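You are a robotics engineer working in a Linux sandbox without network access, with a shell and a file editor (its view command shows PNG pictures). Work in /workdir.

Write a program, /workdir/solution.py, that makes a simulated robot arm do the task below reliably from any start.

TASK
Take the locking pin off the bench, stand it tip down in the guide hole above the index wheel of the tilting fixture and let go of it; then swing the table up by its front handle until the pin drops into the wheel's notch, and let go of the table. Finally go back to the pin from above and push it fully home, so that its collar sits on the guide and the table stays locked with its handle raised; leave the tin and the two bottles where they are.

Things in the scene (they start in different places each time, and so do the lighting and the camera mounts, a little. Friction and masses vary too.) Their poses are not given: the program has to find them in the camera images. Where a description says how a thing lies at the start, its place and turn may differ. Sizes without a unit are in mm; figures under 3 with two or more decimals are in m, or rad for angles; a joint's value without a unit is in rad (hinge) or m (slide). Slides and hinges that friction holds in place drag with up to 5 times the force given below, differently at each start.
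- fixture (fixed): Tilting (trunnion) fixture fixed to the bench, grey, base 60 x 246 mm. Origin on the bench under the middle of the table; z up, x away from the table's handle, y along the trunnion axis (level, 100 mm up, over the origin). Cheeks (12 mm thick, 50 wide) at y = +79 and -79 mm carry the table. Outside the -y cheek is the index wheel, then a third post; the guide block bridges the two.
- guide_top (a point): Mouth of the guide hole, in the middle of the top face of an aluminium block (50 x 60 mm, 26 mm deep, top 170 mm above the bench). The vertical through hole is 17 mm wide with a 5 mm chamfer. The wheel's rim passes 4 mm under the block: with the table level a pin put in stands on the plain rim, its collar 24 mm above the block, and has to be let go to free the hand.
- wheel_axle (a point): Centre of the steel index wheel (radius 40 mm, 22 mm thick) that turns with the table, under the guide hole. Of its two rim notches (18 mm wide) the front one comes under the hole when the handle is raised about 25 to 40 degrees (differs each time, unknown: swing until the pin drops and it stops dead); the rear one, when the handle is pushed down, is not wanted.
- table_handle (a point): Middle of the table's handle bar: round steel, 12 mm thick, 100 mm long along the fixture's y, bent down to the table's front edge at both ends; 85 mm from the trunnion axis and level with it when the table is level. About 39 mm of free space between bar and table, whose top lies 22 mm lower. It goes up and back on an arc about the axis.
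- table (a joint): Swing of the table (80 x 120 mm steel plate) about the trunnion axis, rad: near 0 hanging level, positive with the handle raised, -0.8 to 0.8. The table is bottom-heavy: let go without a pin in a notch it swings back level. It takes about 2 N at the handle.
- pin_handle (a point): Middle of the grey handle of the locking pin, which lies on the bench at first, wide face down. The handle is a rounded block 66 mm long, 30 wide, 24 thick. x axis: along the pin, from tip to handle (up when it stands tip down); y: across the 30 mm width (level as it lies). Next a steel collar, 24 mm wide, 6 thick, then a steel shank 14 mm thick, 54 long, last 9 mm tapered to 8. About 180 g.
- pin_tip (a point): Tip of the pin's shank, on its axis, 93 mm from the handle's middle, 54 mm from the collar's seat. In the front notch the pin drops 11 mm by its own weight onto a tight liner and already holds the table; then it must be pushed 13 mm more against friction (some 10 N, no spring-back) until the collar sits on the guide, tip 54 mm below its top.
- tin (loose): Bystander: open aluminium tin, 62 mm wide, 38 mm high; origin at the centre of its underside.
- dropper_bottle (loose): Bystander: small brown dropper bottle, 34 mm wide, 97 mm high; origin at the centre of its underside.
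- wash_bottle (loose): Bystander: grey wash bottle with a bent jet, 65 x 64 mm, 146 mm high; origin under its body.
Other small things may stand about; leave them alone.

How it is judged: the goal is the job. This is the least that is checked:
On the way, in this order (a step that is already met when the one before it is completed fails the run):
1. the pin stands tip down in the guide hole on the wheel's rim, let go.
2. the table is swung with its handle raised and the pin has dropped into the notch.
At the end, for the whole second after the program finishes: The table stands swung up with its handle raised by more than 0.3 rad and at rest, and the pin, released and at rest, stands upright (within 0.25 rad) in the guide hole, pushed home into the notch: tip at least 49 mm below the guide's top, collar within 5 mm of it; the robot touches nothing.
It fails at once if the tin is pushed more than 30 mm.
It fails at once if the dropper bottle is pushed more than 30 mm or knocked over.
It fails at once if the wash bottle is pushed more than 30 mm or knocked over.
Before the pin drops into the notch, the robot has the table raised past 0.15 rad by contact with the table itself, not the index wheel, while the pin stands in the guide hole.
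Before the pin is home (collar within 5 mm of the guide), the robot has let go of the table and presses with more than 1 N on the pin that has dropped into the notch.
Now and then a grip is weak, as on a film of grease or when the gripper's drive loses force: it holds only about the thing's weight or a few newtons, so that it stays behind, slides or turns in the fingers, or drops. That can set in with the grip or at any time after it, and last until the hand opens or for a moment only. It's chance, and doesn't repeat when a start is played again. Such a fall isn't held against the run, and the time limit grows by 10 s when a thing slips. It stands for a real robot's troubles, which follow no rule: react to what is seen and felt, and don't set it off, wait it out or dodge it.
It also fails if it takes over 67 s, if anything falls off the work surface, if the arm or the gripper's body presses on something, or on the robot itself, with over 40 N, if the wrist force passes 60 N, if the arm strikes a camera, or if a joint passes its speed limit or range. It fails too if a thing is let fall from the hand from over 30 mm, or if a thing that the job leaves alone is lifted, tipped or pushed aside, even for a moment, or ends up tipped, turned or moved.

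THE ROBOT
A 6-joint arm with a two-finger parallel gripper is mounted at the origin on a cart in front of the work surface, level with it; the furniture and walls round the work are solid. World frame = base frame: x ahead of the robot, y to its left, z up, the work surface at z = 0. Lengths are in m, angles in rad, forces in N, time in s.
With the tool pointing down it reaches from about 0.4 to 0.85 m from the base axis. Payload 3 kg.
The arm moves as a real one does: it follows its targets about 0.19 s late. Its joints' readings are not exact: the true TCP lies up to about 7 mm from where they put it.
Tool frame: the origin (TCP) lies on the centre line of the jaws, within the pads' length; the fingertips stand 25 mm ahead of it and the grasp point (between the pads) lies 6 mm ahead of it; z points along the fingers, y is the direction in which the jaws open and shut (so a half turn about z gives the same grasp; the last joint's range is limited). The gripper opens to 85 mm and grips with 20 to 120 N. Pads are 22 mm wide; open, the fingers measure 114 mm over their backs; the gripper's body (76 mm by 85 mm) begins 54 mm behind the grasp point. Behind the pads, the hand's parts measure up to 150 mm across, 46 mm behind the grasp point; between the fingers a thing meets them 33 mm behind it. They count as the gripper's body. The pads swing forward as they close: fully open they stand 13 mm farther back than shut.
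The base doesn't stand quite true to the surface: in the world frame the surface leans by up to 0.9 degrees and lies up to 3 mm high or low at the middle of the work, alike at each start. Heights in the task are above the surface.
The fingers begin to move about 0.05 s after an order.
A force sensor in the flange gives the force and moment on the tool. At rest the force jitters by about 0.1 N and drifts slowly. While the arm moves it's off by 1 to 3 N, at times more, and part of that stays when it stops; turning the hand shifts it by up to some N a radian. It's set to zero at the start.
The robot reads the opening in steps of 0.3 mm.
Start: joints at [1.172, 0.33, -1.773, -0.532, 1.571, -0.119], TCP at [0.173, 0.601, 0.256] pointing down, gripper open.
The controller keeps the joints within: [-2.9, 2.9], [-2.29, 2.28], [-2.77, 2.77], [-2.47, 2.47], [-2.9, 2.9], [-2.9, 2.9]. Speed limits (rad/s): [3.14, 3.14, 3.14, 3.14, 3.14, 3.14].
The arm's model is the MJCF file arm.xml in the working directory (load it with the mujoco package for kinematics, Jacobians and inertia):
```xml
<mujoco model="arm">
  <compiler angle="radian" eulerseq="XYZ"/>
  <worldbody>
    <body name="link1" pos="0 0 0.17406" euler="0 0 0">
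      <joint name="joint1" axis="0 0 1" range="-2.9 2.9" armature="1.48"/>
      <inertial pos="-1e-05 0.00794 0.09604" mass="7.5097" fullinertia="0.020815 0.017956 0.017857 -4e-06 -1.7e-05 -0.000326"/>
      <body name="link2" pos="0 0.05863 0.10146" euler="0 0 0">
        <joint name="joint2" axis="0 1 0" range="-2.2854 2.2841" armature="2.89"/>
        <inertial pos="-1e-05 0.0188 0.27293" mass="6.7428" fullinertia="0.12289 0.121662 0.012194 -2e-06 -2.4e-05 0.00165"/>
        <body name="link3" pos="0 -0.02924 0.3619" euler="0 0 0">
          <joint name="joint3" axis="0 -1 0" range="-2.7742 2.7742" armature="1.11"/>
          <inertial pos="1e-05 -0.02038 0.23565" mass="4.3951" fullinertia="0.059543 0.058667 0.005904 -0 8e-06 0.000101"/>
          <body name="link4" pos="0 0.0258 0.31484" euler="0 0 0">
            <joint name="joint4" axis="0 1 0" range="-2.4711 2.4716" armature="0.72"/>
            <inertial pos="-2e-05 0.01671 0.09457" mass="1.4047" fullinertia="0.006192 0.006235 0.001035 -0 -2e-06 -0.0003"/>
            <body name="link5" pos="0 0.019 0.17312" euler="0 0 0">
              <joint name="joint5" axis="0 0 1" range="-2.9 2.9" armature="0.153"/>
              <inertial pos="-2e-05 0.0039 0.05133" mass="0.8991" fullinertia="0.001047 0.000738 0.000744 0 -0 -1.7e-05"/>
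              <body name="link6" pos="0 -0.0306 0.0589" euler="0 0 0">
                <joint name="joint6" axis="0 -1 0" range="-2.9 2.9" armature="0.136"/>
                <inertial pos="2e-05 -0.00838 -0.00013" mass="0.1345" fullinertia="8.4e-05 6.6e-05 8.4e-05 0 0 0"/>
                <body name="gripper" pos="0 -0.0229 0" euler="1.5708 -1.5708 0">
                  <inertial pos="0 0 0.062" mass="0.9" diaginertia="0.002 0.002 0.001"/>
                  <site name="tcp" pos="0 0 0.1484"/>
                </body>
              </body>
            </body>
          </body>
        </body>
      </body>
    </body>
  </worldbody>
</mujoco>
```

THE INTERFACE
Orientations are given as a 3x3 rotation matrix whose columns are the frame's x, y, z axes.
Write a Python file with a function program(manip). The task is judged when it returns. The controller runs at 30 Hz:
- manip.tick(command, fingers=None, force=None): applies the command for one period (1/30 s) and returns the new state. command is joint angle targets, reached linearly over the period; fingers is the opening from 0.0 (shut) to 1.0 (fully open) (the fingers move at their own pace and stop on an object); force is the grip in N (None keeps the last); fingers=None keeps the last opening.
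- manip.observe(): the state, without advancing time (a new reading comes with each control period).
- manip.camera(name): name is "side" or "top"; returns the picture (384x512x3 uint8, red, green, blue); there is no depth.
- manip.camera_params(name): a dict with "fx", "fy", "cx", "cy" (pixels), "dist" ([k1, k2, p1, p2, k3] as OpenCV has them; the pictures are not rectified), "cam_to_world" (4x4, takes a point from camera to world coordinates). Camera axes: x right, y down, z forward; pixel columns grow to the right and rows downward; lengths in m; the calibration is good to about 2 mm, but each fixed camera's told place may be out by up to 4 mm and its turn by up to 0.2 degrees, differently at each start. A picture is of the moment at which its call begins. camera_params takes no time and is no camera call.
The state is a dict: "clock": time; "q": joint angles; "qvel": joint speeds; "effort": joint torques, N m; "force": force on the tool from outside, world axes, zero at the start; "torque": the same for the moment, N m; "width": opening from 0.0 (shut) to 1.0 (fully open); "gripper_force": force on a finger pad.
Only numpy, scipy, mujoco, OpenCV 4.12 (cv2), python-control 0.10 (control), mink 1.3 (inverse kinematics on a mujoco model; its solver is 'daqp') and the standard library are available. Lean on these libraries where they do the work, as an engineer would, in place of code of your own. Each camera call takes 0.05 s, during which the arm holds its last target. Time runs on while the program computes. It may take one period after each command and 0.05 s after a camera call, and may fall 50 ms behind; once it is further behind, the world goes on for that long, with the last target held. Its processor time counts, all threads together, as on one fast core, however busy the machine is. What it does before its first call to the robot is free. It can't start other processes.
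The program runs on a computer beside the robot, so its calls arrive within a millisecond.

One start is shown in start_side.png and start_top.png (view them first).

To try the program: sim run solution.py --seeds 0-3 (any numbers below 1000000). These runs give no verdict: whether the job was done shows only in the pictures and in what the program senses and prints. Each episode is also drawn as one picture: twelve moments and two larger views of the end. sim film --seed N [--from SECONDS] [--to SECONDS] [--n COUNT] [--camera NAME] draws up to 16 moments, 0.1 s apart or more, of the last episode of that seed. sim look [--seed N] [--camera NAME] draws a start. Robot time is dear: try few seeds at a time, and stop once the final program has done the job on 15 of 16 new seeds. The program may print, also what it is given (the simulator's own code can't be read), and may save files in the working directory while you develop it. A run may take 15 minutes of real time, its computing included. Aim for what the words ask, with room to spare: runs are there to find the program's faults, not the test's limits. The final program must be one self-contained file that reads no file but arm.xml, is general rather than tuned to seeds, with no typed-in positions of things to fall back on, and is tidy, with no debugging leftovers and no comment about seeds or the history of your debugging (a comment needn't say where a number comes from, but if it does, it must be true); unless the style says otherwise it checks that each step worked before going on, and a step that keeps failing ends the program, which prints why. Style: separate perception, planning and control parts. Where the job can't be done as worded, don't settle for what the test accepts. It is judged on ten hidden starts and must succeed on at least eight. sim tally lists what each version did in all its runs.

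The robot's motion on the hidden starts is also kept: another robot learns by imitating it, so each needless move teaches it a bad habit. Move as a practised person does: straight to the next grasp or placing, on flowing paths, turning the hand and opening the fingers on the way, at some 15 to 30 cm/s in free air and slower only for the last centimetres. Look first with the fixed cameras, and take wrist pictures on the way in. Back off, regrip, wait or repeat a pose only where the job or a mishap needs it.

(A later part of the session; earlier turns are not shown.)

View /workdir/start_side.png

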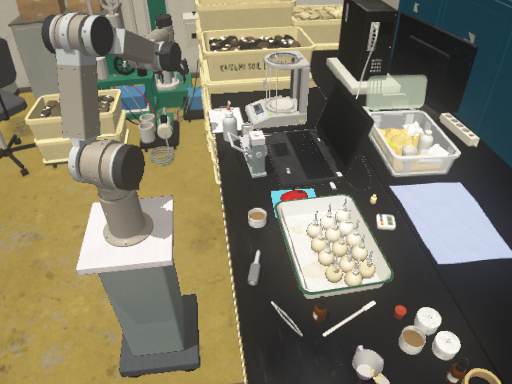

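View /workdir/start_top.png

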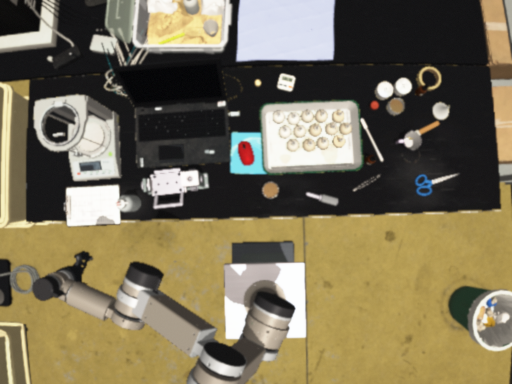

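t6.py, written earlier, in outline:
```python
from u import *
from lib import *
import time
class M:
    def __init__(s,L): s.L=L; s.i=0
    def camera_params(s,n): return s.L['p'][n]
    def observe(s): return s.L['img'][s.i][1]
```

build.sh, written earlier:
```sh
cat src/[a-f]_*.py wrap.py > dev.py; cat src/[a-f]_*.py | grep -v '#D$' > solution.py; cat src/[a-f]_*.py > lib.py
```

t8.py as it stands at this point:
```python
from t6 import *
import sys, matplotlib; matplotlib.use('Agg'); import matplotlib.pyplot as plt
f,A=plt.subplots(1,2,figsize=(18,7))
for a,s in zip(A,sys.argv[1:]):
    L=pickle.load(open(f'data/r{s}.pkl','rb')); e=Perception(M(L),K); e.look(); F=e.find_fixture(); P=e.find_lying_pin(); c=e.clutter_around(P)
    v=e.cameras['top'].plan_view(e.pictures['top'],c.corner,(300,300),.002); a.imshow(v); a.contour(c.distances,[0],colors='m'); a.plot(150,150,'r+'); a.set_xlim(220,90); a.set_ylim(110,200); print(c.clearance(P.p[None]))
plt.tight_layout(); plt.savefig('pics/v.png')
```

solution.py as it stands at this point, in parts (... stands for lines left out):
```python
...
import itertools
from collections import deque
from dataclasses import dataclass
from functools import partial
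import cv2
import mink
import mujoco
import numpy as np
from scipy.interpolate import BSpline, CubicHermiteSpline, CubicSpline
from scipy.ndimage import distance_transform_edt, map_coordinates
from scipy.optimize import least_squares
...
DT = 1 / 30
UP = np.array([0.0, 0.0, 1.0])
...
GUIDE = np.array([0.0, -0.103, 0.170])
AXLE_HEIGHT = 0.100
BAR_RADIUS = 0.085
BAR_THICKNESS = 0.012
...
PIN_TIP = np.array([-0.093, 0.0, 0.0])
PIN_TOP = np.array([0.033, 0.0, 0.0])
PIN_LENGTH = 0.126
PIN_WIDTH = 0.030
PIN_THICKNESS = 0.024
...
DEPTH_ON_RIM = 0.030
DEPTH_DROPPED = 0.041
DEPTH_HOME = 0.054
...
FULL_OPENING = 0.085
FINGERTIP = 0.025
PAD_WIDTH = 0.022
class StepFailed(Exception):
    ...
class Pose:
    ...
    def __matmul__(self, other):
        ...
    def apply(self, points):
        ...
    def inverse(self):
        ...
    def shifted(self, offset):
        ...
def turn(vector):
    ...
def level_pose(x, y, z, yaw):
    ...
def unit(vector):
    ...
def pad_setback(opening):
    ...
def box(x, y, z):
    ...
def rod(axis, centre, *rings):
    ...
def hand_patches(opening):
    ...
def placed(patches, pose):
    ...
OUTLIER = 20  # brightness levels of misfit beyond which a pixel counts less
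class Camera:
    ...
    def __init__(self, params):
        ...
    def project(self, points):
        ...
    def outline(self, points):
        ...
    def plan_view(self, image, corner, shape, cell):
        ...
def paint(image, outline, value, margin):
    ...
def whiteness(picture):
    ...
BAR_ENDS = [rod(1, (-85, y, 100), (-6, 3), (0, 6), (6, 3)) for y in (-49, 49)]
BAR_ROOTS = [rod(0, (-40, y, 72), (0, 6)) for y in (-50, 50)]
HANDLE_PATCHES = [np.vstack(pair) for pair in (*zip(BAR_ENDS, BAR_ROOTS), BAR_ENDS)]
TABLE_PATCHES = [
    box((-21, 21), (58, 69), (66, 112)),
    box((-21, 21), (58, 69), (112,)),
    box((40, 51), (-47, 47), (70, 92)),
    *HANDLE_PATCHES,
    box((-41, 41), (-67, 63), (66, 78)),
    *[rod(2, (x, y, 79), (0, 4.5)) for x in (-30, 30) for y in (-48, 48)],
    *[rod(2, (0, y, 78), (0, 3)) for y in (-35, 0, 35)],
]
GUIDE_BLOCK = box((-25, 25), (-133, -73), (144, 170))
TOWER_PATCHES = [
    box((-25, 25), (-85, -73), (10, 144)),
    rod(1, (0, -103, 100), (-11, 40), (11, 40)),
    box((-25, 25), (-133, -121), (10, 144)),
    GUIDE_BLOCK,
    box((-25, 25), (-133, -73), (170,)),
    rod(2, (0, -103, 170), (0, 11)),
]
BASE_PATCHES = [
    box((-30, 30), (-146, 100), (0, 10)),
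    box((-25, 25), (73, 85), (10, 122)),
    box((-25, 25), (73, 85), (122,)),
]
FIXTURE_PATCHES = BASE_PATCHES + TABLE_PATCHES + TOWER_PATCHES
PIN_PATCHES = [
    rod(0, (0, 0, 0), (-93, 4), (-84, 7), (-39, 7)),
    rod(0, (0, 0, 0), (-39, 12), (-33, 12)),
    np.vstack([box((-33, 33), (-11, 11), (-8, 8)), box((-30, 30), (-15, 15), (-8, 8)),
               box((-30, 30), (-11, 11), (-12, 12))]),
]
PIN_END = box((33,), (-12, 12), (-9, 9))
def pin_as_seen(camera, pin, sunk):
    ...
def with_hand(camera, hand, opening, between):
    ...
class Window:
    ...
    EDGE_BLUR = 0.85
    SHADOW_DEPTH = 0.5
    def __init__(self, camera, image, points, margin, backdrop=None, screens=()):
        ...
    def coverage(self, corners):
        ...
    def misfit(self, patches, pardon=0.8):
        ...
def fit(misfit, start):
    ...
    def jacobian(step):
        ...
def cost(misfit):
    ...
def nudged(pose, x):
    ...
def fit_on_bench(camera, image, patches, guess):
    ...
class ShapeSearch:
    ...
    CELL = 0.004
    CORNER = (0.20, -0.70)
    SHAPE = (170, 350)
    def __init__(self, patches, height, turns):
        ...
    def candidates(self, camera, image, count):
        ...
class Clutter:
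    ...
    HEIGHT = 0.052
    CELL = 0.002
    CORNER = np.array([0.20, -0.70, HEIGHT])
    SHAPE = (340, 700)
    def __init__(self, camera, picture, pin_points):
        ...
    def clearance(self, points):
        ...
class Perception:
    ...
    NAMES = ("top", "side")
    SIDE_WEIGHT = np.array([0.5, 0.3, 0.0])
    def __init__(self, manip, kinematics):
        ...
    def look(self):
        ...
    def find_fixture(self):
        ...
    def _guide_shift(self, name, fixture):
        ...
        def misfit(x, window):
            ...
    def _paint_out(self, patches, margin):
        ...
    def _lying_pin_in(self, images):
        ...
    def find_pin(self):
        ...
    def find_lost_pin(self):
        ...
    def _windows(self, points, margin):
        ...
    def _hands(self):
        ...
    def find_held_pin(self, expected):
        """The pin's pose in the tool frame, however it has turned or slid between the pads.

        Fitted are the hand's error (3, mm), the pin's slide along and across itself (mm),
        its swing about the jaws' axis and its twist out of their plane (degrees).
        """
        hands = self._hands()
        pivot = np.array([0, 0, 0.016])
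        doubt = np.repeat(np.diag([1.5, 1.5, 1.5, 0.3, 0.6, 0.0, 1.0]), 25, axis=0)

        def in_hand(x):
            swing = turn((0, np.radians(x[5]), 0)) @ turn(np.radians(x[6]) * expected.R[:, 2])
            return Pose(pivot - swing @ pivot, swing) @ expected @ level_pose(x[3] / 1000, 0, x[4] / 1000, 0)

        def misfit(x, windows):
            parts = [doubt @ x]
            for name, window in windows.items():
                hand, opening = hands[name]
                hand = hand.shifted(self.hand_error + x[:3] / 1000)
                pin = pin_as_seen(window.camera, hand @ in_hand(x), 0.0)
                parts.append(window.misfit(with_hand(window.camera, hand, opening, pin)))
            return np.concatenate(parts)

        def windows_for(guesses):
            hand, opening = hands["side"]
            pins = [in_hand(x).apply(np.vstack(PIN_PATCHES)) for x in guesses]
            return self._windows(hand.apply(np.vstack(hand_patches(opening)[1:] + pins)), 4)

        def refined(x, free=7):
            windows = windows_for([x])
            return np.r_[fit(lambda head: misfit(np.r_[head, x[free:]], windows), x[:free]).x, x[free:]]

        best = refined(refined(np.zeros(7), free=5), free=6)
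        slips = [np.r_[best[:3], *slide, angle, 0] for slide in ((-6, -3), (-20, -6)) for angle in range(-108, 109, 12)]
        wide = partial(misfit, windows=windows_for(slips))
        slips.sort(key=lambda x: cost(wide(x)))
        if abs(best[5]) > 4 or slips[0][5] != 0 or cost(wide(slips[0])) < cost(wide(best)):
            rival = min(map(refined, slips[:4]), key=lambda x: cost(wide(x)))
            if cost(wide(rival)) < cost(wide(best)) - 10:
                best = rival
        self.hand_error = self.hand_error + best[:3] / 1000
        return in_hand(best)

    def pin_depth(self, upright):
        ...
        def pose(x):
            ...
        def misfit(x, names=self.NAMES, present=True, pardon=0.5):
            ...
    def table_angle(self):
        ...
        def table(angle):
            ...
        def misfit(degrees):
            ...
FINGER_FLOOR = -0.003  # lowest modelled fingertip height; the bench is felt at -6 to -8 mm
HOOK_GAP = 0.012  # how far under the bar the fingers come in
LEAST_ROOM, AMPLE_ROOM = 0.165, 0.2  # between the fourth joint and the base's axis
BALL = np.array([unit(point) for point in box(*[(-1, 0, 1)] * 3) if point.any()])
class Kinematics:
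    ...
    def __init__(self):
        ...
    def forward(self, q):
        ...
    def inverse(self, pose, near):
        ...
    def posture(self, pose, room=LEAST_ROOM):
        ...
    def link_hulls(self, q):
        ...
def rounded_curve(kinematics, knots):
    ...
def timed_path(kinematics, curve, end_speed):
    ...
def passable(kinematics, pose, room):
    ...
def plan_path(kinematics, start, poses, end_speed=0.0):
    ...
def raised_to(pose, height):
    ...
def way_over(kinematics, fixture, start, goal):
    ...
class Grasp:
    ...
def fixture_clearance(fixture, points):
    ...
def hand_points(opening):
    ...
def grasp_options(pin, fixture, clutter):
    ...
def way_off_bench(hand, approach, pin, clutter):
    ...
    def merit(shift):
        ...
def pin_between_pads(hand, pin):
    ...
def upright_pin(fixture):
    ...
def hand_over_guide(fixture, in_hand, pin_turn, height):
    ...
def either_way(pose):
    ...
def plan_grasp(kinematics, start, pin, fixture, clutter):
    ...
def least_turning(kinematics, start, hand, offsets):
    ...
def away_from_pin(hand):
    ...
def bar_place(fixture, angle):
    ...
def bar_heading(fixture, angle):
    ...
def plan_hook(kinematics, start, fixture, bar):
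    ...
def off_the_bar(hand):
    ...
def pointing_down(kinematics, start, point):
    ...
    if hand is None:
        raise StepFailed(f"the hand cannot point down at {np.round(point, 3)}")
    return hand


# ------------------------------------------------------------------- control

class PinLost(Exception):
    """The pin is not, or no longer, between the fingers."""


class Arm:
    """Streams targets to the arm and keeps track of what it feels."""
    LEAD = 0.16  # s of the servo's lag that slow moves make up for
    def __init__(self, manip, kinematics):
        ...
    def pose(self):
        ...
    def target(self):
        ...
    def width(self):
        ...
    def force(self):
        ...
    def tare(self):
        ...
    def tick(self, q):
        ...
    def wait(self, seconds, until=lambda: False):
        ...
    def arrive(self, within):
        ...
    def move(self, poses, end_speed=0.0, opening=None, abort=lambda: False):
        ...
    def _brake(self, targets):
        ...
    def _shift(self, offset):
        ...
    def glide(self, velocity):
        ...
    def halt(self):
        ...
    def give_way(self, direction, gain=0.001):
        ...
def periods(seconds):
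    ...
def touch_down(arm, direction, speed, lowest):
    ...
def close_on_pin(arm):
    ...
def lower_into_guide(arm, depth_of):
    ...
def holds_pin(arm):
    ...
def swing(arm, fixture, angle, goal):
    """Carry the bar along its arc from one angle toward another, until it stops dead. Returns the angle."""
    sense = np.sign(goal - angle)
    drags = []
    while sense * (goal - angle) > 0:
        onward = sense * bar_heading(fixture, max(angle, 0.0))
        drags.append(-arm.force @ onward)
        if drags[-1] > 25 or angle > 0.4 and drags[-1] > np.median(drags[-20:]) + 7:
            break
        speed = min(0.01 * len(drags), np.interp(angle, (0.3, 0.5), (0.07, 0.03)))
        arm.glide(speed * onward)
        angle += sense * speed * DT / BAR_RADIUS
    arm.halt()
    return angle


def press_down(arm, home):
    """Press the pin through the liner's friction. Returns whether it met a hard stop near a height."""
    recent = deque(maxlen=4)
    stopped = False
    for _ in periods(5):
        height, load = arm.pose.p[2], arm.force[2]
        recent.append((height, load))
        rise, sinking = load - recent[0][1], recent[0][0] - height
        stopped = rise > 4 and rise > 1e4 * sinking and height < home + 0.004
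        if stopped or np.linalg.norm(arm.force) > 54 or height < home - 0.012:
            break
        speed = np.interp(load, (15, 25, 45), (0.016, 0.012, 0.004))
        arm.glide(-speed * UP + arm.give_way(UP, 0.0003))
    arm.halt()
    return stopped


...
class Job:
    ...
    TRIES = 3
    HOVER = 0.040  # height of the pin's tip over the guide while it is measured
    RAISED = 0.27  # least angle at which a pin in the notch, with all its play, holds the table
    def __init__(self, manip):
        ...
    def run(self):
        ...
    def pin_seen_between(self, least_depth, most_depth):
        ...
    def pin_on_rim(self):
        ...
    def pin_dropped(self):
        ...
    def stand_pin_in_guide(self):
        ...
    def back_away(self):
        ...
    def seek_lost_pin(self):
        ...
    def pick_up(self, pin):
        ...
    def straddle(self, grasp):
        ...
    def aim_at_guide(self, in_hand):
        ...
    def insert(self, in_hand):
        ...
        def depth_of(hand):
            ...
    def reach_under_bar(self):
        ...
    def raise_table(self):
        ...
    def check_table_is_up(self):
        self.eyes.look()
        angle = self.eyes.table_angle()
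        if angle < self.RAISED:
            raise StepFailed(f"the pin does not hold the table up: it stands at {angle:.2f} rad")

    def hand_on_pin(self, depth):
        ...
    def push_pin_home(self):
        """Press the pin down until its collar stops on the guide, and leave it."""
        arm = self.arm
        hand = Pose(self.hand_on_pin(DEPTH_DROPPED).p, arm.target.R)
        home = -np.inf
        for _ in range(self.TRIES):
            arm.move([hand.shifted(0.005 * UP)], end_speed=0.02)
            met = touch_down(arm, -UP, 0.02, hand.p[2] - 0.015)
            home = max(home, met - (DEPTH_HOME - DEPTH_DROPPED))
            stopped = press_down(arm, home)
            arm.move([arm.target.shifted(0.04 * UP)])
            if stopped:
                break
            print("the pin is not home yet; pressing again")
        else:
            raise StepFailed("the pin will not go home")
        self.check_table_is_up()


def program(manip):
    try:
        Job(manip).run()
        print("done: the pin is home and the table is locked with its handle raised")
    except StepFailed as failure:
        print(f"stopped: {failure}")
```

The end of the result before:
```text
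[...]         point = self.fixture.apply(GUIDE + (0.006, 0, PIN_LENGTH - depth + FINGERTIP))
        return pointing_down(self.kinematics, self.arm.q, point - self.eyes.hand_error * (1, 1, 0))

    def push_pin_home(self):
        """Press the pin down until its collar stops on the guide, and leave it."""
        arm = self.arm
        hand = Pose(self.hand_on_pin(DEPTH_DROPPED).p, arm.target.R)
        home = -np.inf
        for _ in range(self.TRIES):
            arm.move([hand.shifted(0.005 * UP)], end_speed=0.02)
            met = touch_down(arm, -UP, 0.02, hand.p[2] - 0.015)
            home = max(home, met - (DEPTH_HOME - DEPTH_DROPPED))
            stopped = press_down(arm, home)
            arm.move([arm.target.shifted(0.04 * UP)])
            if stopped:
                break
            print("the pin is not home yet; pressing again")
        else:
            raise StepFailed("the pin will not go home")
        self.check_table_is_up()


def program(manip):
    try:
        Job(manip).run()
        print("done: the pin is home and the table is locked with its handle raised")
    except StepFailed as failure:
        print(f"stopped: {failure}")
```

```bash
cd /workdir; export OPENBLAS_NUM_THREADS=1; python - <<'E'
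import pickle,numpy as np
L=pickle.load(open('data/r35.pkl','rb'))['tick']; x=max(L,key=lambda x:np.linalg.norm(x[2]['force'])); print(x[2]['clock'],x[2]['force'])
s=open('src/e_ctrl.py').read()
s=s.replace("np.interp(angle, (0.3, 0.5), (0.07, 0.03))","np.interp(angle, (0.35, 0.55, 0.74, 0.81), (0.07, 0.03, 0.026, 0.011))")
s=s[:s.index('def press_down')]+'''def press_down(arm, least_home, lowest):
    """Press the pin through the liner's friction onto its hard stop.

    Home lies the liner's length below the first contact, but no lower than an earlier try put it.
    Returns whether a hard stop was felt there, and that height.
    """
    arm.tare()
    recent = deque(maxlen=4)
    stopped, home = False, least_home
    for _ in periods(6):
        height, load = arm.pose.p[2], arm.force[2]
        if load < 4:
            home = max(least_home, height - (DEPTH_HOME - DEPTH_DROPPED))
        recent.append((height, load))
        rise, sinking = load - recent[0][1], recent[0][0] - height
        stopped = rise > max(4, HARD_STOP * sinking) and height < home + 0.004
        if stopped or np.linalg.norm(arm.force) > 54 or height < lowest:
            break
        speed = np.interp(load, (4, 15, 25, 45), (0.02, 0.014, 0.011, 0.004))
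        arm.glide(-speed * UP + arm.give_way(UP, 0.0003))
    print('press end', height, height - home, load, stopped) #D
    arm.halt()
    return stopped, home

'''
s=s.replace("class PinLost","HARD_STOP = 1e4  # N/m; the liner's friction builds up far more slowly than this\n\n\nclass PinLost")
open('src/e_ctrl.py','w').write(s)
s=open('src/f_job.py').read()
a=s.index("            met = touch_down"); b=s.index("            arm.move([arm.target.shifted(0.04")
s=s[:a]+"            stopped, home = press_down(arm, home, hand.p[2] - 0.028)\n"+s[b:]
s=s.replace('''            raise StepFailed(f"the pin does not hold the table up: it stands at {angle:.2f} rad")
''','''            raise StepFailed(f"the pin does not hold the table up: it stands at {angle:.2f} rad")
        return angle
''').replace('''            raise StepFailed("the pin will not go home")
        self.check_table_is_up()''','''            raise StepFailed("the pin will not go home")
        angle = self.check_table_is_up()
        print(f"done: the pin was pressed {1000 * travel:.1f} mm onto its stop and holds the table at {angle:.2f} rad")''').replace('''        print("done: the pin is home and the table is locked with its handle raised")
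''','').replace("0.028)\n","0.028)\n            travel = home + DEPTH_HOME - DEPTH_DROPPED - arm.pose.p[2]\n")
open('src/f_job.py','w').write(s)
E
sed -i '/^PIN_TOP/d' src/a_head.py; sed -i 's/0.3, 0.6, 0.0, 1.0\]/0.3, 0.6, 0.0, 2.5]/' src/c_scene.py; sh build.sh; awk 'length>120' solution.py; python - <<'E'
from t6 import *
L=pickle.load(open('data/e2/r134.pkl','rb')); m=M(L); e=Perception(m,K); e.look(); F=e.find_fixture(); e.find_pin(); e.look(); P=e.find_lost_pin()
g=[x for x in L['tick'] if x[2]['gripper_force']>60 and x[2]['clock']>9]; ih=pin_between_pads(K.forward(g[0][2]['q']),P); e.look(); r=e.find_held_pin(ih)
E
sim run solution.py --seeds 35; sim run solution.py --seeds 100-107
```

```text
18.05 [-52.92748694 -17.62334803  -1.07459572]
fixture [0.4417 0.3165 0.    ] yaw 0.18 q 0.96 [ 0.0041 -0.0007  0.    ]
pin [ 0.4526 -0.2351  0.012 ] [-0.206  -0.9786] q 0.96
pin [ 0.4606 -0.2478  0.012 ] [-0.5572 -0.8304] q 0.82
held [  0.9  -8.7  10.5 -16.9  -1.3   5.    0. ] 632.5634898283947 [-20.  -6.   0.   0.] 659.7344308455563
  -> [  1.1  -8.4  10.  -14.5  -3.   12.3   5.8] 582.5164038898008
seed 35: ran (23.19 s, 0.36 s of it while the program computed)
  peaks (forces smoothed over 0.04 s; joint_speed as a share of its limit): {'wrist_N': 34.39, 'joint_speed': 0.59}
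  printed:
    done: the pin was pressed 12.0 mm onto its stop and holds the table at 0.57 rad
seed 35 drawn, picture: /workdir/pics/film_63_35.png
1 run
seed 100: ran (22.52 s, 0.82 s of it while the program computed)
  peaks (forces smoothed over 0.04 s; joint_speed as a share of its limit): {'wrist_N': 33.3, 'joint_speed': 0.46}
  printed:
    done: the pin was pressed 11.2 mm onto its stop and holds the table at 0.43 rad
seed 101: ran (21.72 s, 0.42 s of it while the program computed)
  peaks (forces smoothed over 0.04 s; joint_speed as a share of its limit): {'wrist_N': 32.52, 'joint_speed': 0.47}
  printed:
    done: the pin was pressed 11.4 mm onto its stop and holds the table at 0.52 rad
seed 102: ran (21.92 s, 0.39 s of it while the program computed)
  peaks (forces smoothed over 0.04 s; joint_speed as a share of its limit): {'wrist_N': 33.56, 'joint_speed': 0.46}
  printed:
    done: the pin was pressed 11.2 mm onto its stop and holds the table at 0.47 rad
seed 103: ran (21.84 s, 0.41 s of it while the program computed)
  peaks (forces smoothed over 0.04 s; joint_speed as a share of its limit): {'wrist_N': 34.07, 'joint_speed': 0.54}
  printed:
    done: the pin was pressed 11.5 mm onto its stop and holds the table at 0.44 rad
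seed 104: ran (22.13 s, 0.4 s of it while the program computed)
  peaks (forces smoothed over 0.04 s; joint_speed as a share of its limit): {'wrist_N': 32.07, 'joint_speed': 0.47}
  printed:
    done: the pin was pressed 11.3 mm onto its stop and holds the table at 0.52 rad
seed 105: ran (22.21 s, 0.41 s of it while the program computed)
  peaks (forces smoothed over 0.04 s; joint_speed as a share of its limit): {'wrist_N': 30.93, 'joint_speed': 0.46}
  printed:
    done: the pin was pressed 11.2 mm onto its stop and holds the table at 0.52 rad
seed 106: ran (21.72 s, 0.33 s of it while the program computed)
  peaks (forces smoothed over 0.04 s; joint_speed as a share of its limit): {'wrist_N': 33.26, 'joint_speed': 0.52}
  printed:
    done: the pin was pressed 11.3 mm onto its stop and holds the table at 0.40 rad
seed 107: ran (22.11 s, 0.41 s of it while the program computed)
  peaks (forces smoothed over 0.04 s; joint_speed as a share of its limit): {'wrist_N': 40.1, 'joint_speed': 0.46}
  printed:
    done: the pin was pressed 11.3 mm onto its stop and holds the table at 0.50 rad
seed 100 drawn, picture: /workdir/pics/film_71_100.png
seed 101 drawn, picture: /workdir/pics/film_71_101.png
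seed 102 drawn, picture: /workdir/pics/film_71_102.png
seed 103 drawn, picture: /workdir/pics/film_71_103.png
seed 104 drawn, picture: /workdir/pics/film_71_104.png
seed 105 drawn, picture: /workdir/pics/film_71_105.png
seed 106 drawn, picture: /workdir/pics/film_71_106.png
seed 107 drawn, picture: /workdir/pics/film_71_107.png
8 run
```

```bash
cd /workdir; sim run solution.py --seeds 108-115 | grep -v drawn; sim tally | tail -22; python - <<'E'
import cv2,glob,numpy as np
T=[]
for s in range(100,116):
    im=cv2.imread(glob.glob(f'pics/film_*_{s}.png')[0]); c=cv2.resize(im[770:900,840:960],None,fx=3.4,fy=3.4,interpolation=cv2.INTER_CUBIC); cv2.putText(c,str(s),(5,25),0,.8,(0,0,255),2); T.append(c)
cv2.imwrite('pics/v.png',np.vstack([np.hstack(T[i:i+4]) for i in range(0,16,4)]))
E
```

View /workdir/pics/v.png

View /workdir/pics/film_71_107.png

```text
seed 108: ran (22.12 s, 0.38 s of it while the program computed)
  peaks (forces smoothed over 0.04 s; joint_speed as a share of its limit): {'wrist_N': 30.12, 'joint_speed': 0.47}
  printed:
    done: the pin was pressed 11.3 mm onto its stop and holds the table at 0.53 rad
seed 109: ran (23.04 s, 0.94 s of it while the program computed)
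  peaks (forces smoothed over 0.04 s; joint_speed as a share of its limit): {'wrist_N': 34.12, 'joint_speed': 0.46}
  printed:
    done: the pin was pressed 11.7 mm onto its stop and holds the table at 0.47 rad
seed 110: ran (22.13 s, 0.4 s of it while the program computed)
  peaks (forces smoothed over 0.04 s; joint_speed as a share of its limit): {'wrist_N': 33.08, 'joint_speed': 0.45}
  printed:
    done: the pin was pressed 11.6 mm onto its stop and holds the table at 0.54 rad
seed 111: ran (21.48 s, 0.38 s of it while the program computed)
  peaks (forces smoothed over 0.04 s; joint_speed as a share of its limit): {'wrist_N': 34.46, 'joint_speed': 0.48}
  printed:
    done: the pin was pressed 11.4 mm onto its stop and holds the table at 0.42 rad
seed 112: ran (21.96 s, 0.39 s of it while the program computed)
  peaks (forces smoothed over 0.04 s; joint_speed as a share of its limit): {'wrist_N': 30.64, 'joint_speed': 0.45}
  printed:
    done: the pin was pressed 11.3 mm onto its stop and holds the table at 0.54 rad
seed 113: ran (23.69 s, 0.42 s of it while the program computed)
  peaks (forces smoothed over 0.04 s; joint_speed as a share of its limit): {'wrist_N': 33.23, 'joint_speed': 0.49}
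  printed:
    done: the pin was pressed 11.6 mm onto its stop and holds the table at 0.50 rad
seed 114: ran (22.78 s, 0.35 s of it while the program computed)
  peaks (forces smoothed over 0.04 s; joint_speed as a share of its limit): {'wrist_N': 32.81, 'joint_speed': 0.47}
  printed:
    done: the pin was pressed 11.3 mm onto its stop and holds the table at 0.48 rad
seed 115: ran (25.03 s, 0.47 s of it while the program computed)
  peaks (forces smoothed over 0.04 s; joint_speed as a share of its limit): {'wrist_N': 32.61, 'joint_speed': 0.45}
  printed:
    the pin did not go down the hole; aiming again
    done: the pin was pressed 11.2 mm onto its stop and holds the table at 0.59 rad
8 run
versions 1-8: 30 runs
version 9, dev.py: 8 runs, on seeds 8-11,15-18; peak wrist force 43 N, highest fall 2 mm, largest shift of a thing to be left alone 0 mm
version 10, dev.py: 8 runs, on seeds 18-25; peak wrist force 45 N, highest fall 3 mm, largest shift of a thing to be left alone 0 mm
version 11, dev.py: 8 runs, on seeds 20-21,26-31; peak wrist force 37 N, highest fall 2 mm, largest shift of a thing to be left alone 0 mm
version 12, dev.py: 1 runs, on seeds 32; peak wrist force 35 N, highest fall 1 mm, largest shift of a thing to be left alone 0 mm
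version 13, dev.py: 1 runs, on seeds 33; peak wrist force 34 N, highest fall 2 mm, largest shift of a thing to be left alone 0 mm
version 14, dev.py: 1 runs, on seeds 34; peak wrist force 4 N, highest fall 14 mm, largest shift of a thing to be left alone 0 mm
version 15, dev.py: 1 runs, on seeds 34; peak wrist force 21 N, highest fall 10 mm, largest shift of a thing to be left alone 0 mm
version 16, dev.py: 1 runs, on seeds 33; peak wrist force 36 N, highest fall 2 mm, largest shift of a thing to be left alone 0 mm
version 17, dev.py: 1 runs, on seeds 34; peak wrist force 35 N, highest fall 15 mm, largest shift of a thing to be left alone 0 mm
version 18, dev.py: 1 runs, on seeds 33; peak wrist force 36 N, highest fall 10 mm, largest shift of a thing to be left alone 0 mm
version 19, dev.py: 1 runs, on seeds 35; peak wrist force 53 N, highest fall 1 mm, largest shift of a thing to be left alone 0 mm
version 20, solution.py as it stands: 17 runs, on seeds 35,100-115; peak wrist force 40 N, highest fall 3 mm, largest shift of a thing to be left alone 0 mm
```

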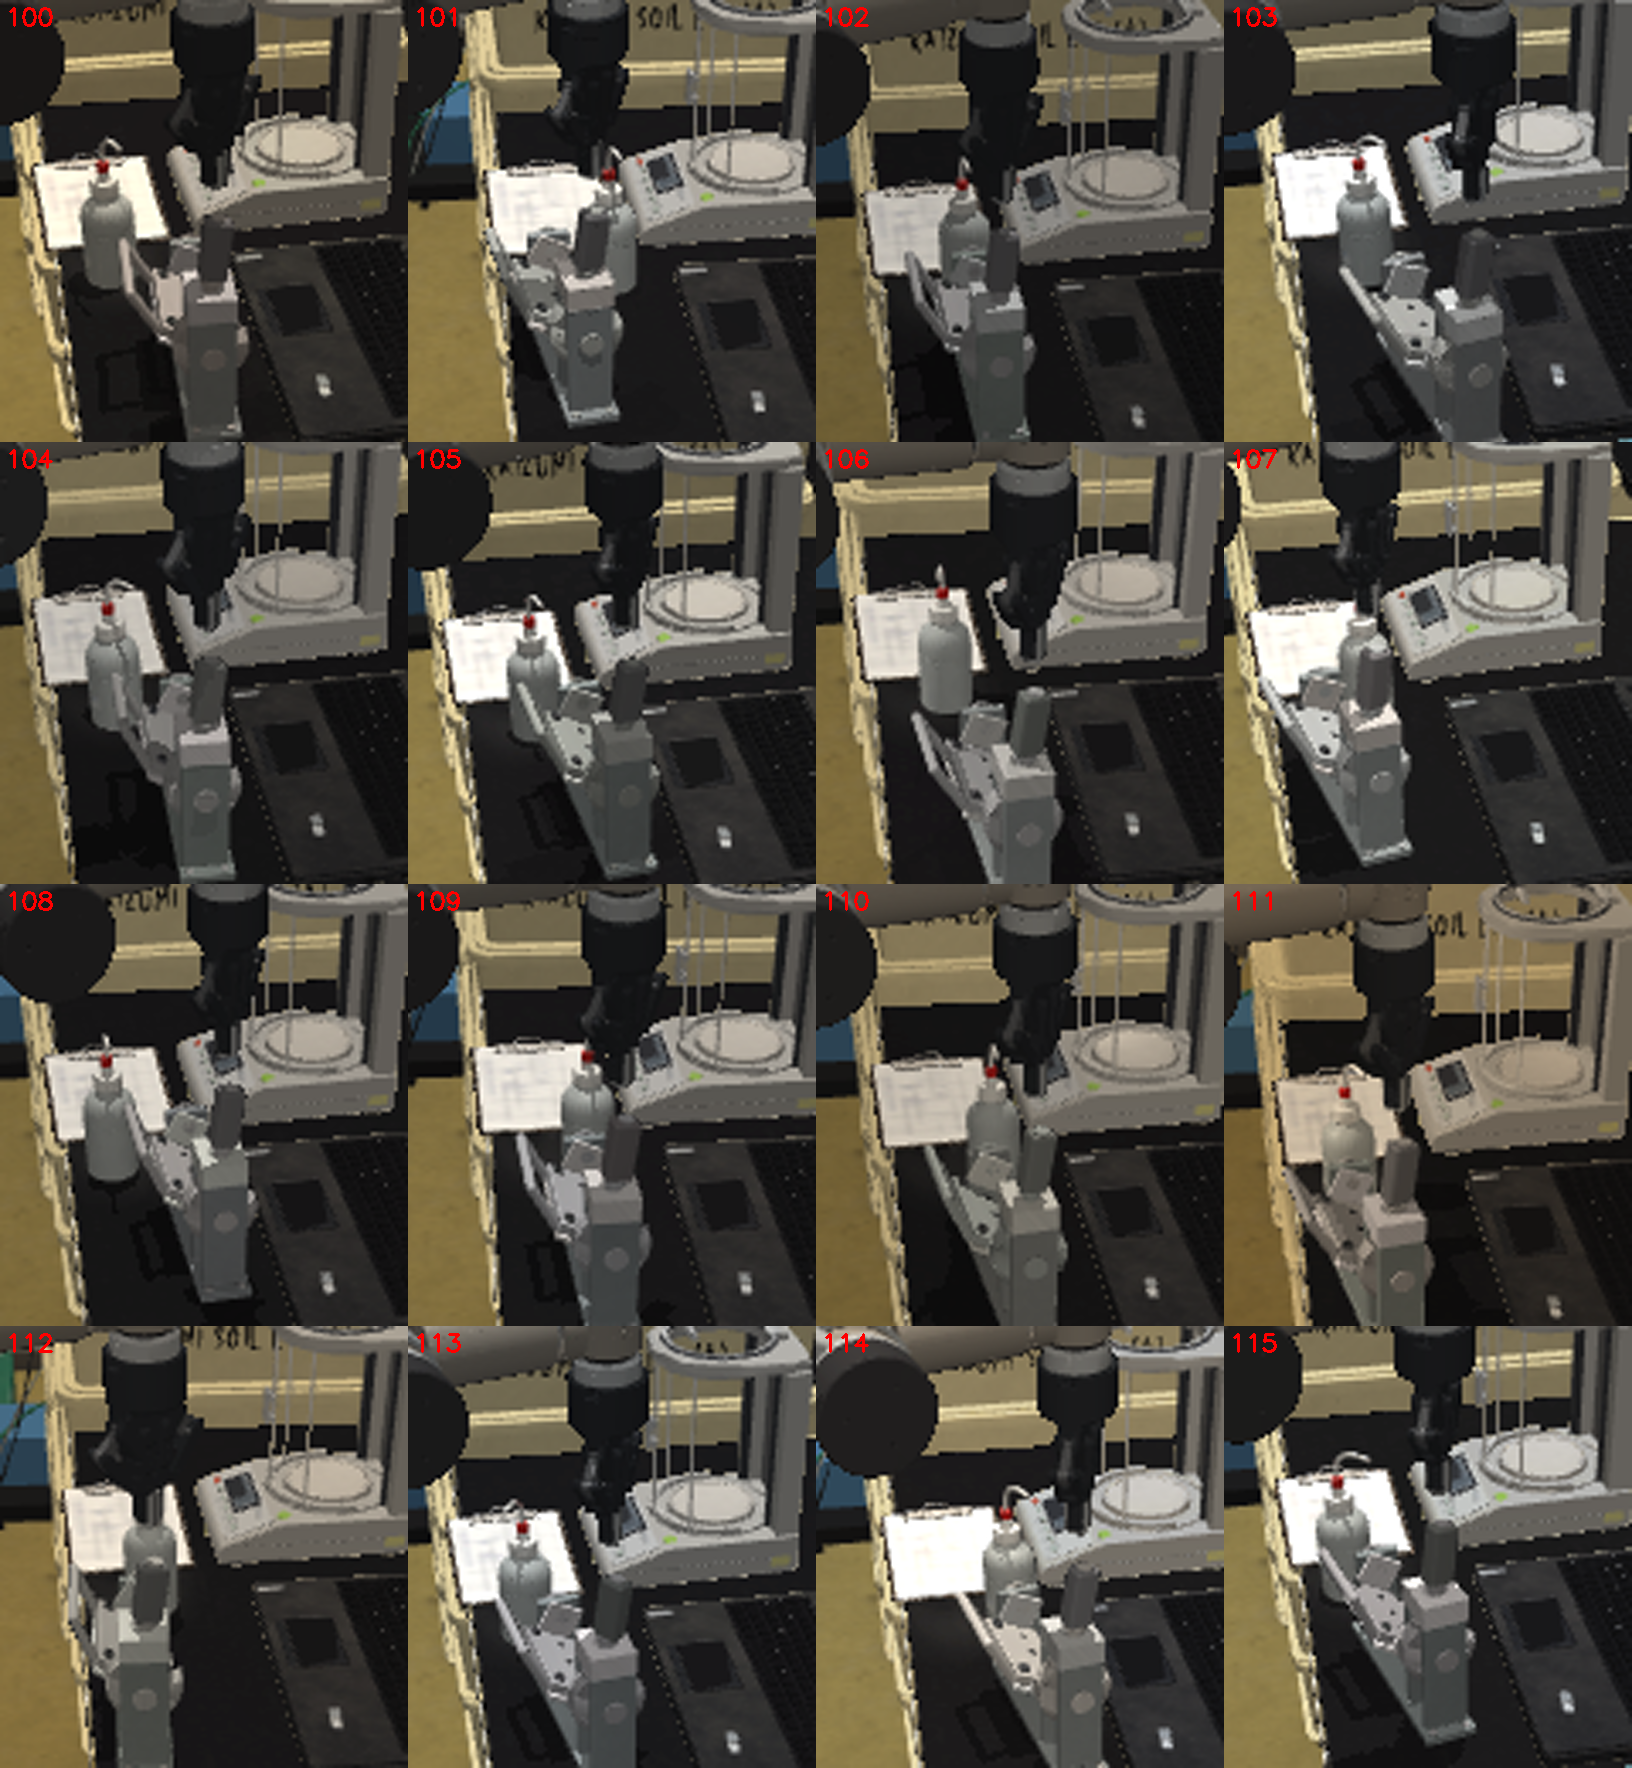

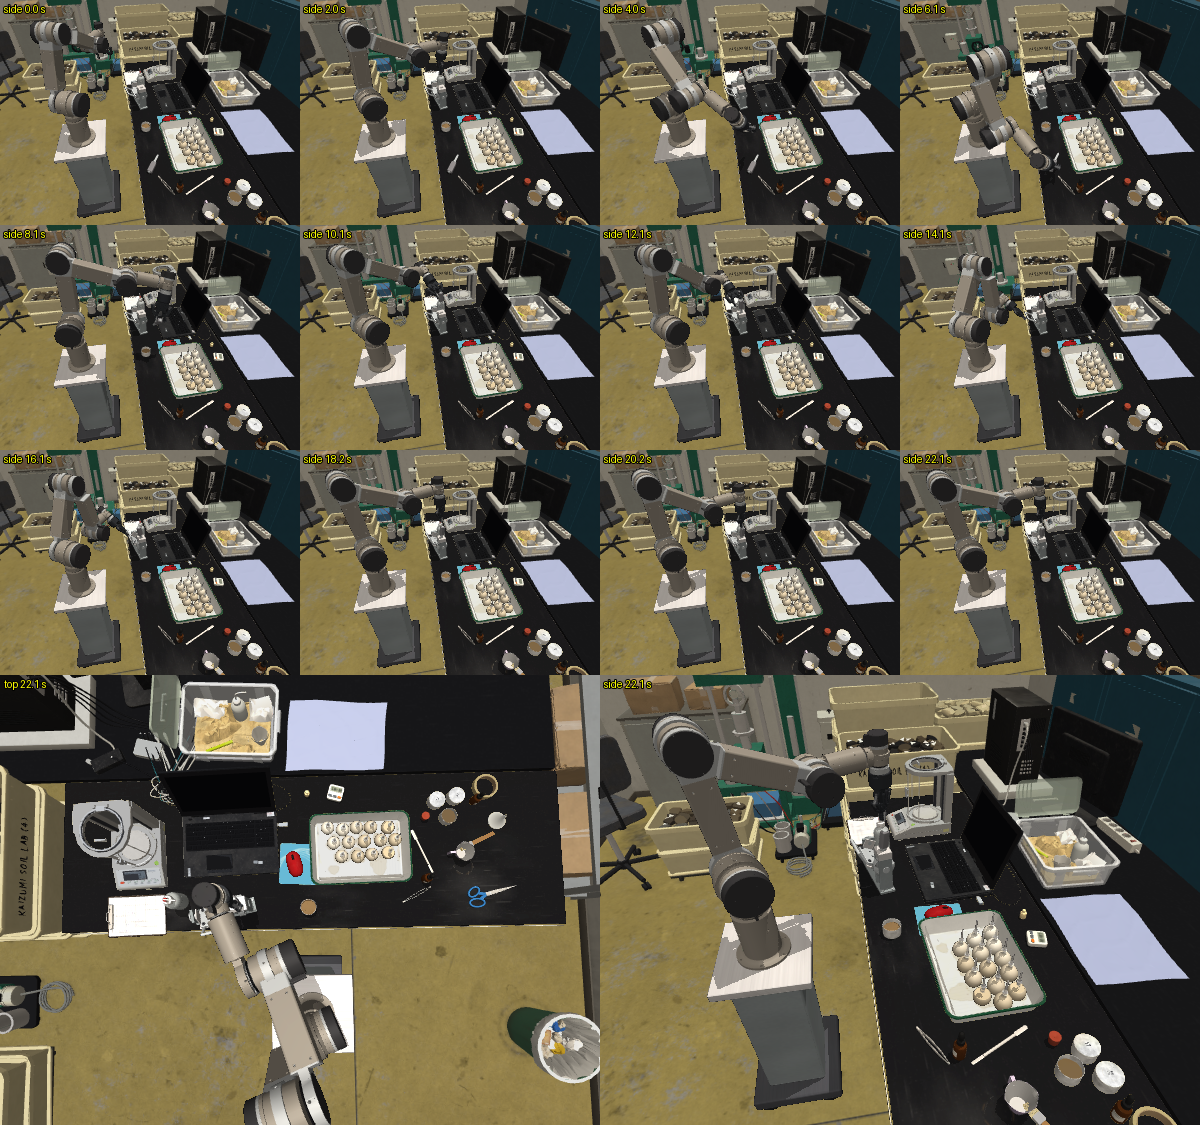

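```bash
cd /workdir; f=$(sim film --seed 115 --from 9.0 --to 12.3 --n 9 | awk '{print $2}'); cp $f pics/v.png; grep -nE "#D|seed|tag|dbg|print\(|open\(" solution.py; python - <<'E'
import ast,re
s=open('solution.py').read(); t=ast.parse(s)
n=[x.name for x in ast.walk(t) if isinstance(x,(ast.FunctionDef,ast.ClassDef))]+re.findall(r'^\s*([A-Z_]{2,}) =',s,re.M)
print('unused:',[x for x in n if len(re.findall(r'\b'+x+r'\b',s))<2], len(s.splitlines()))
E
mkdir -p /tmp/devwork; mv t*.py u.py v.py d.py im.py pl.py mont.py grab.py exp1.py dev.py lib.py inj.py wrap.py *.sh *.txt src src_grip data __pycache__ /tmp/devwork 2>/dev/null; ls; sim tally | tail -1
```

View /workdir/pics/v.png

```text
1072:                print(f"{loss}; looking for it")
1133:            print("a finger landed on something; shifting the hand")
1155:            print(f"the pin has turned in the fingers and leans {lean:.0f} degrees; righting it")
1177:            print("the pin did not go down the hole; aiming again")
1199:            print("the pin is not seen to have dropped; letting the table back")
1238:            print("the pin is not home yet; pressing again")
1242:        print(f"done: the pin was pressed {1000 * travel:.1f} mm onto its stop and holds the table at {angle:.2f} rad")
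1249:        print(f"stopped: {failure}")
unused: ['program', '__matmul__'] 1249
arm.xml
pics
solution.py
start_side.png
start_top.png
version 20, solution.py as it stands: 17 runs, on seeds 35,100-115; peak wrist force 40 N, highest fall 3 mm, largest shift of a thing to be left alone 0 mm
```

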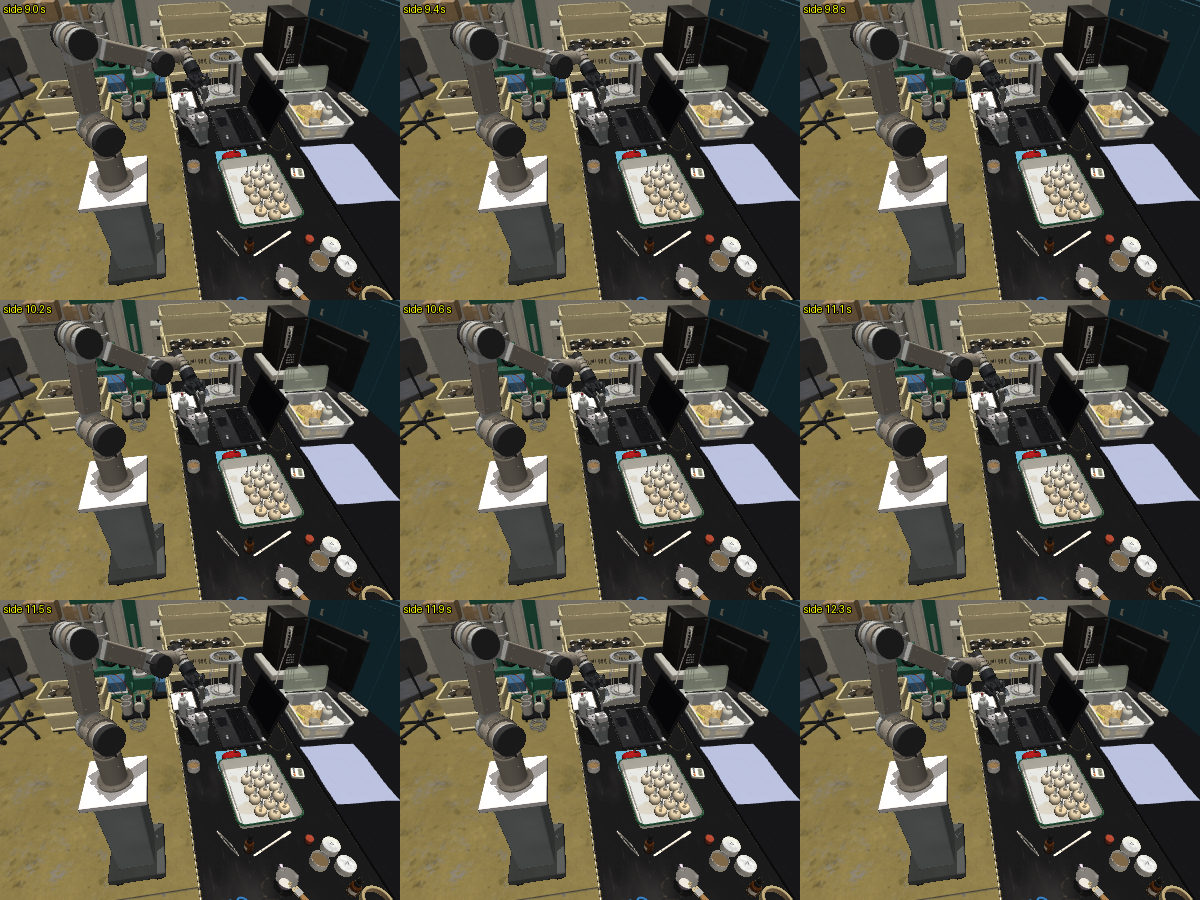

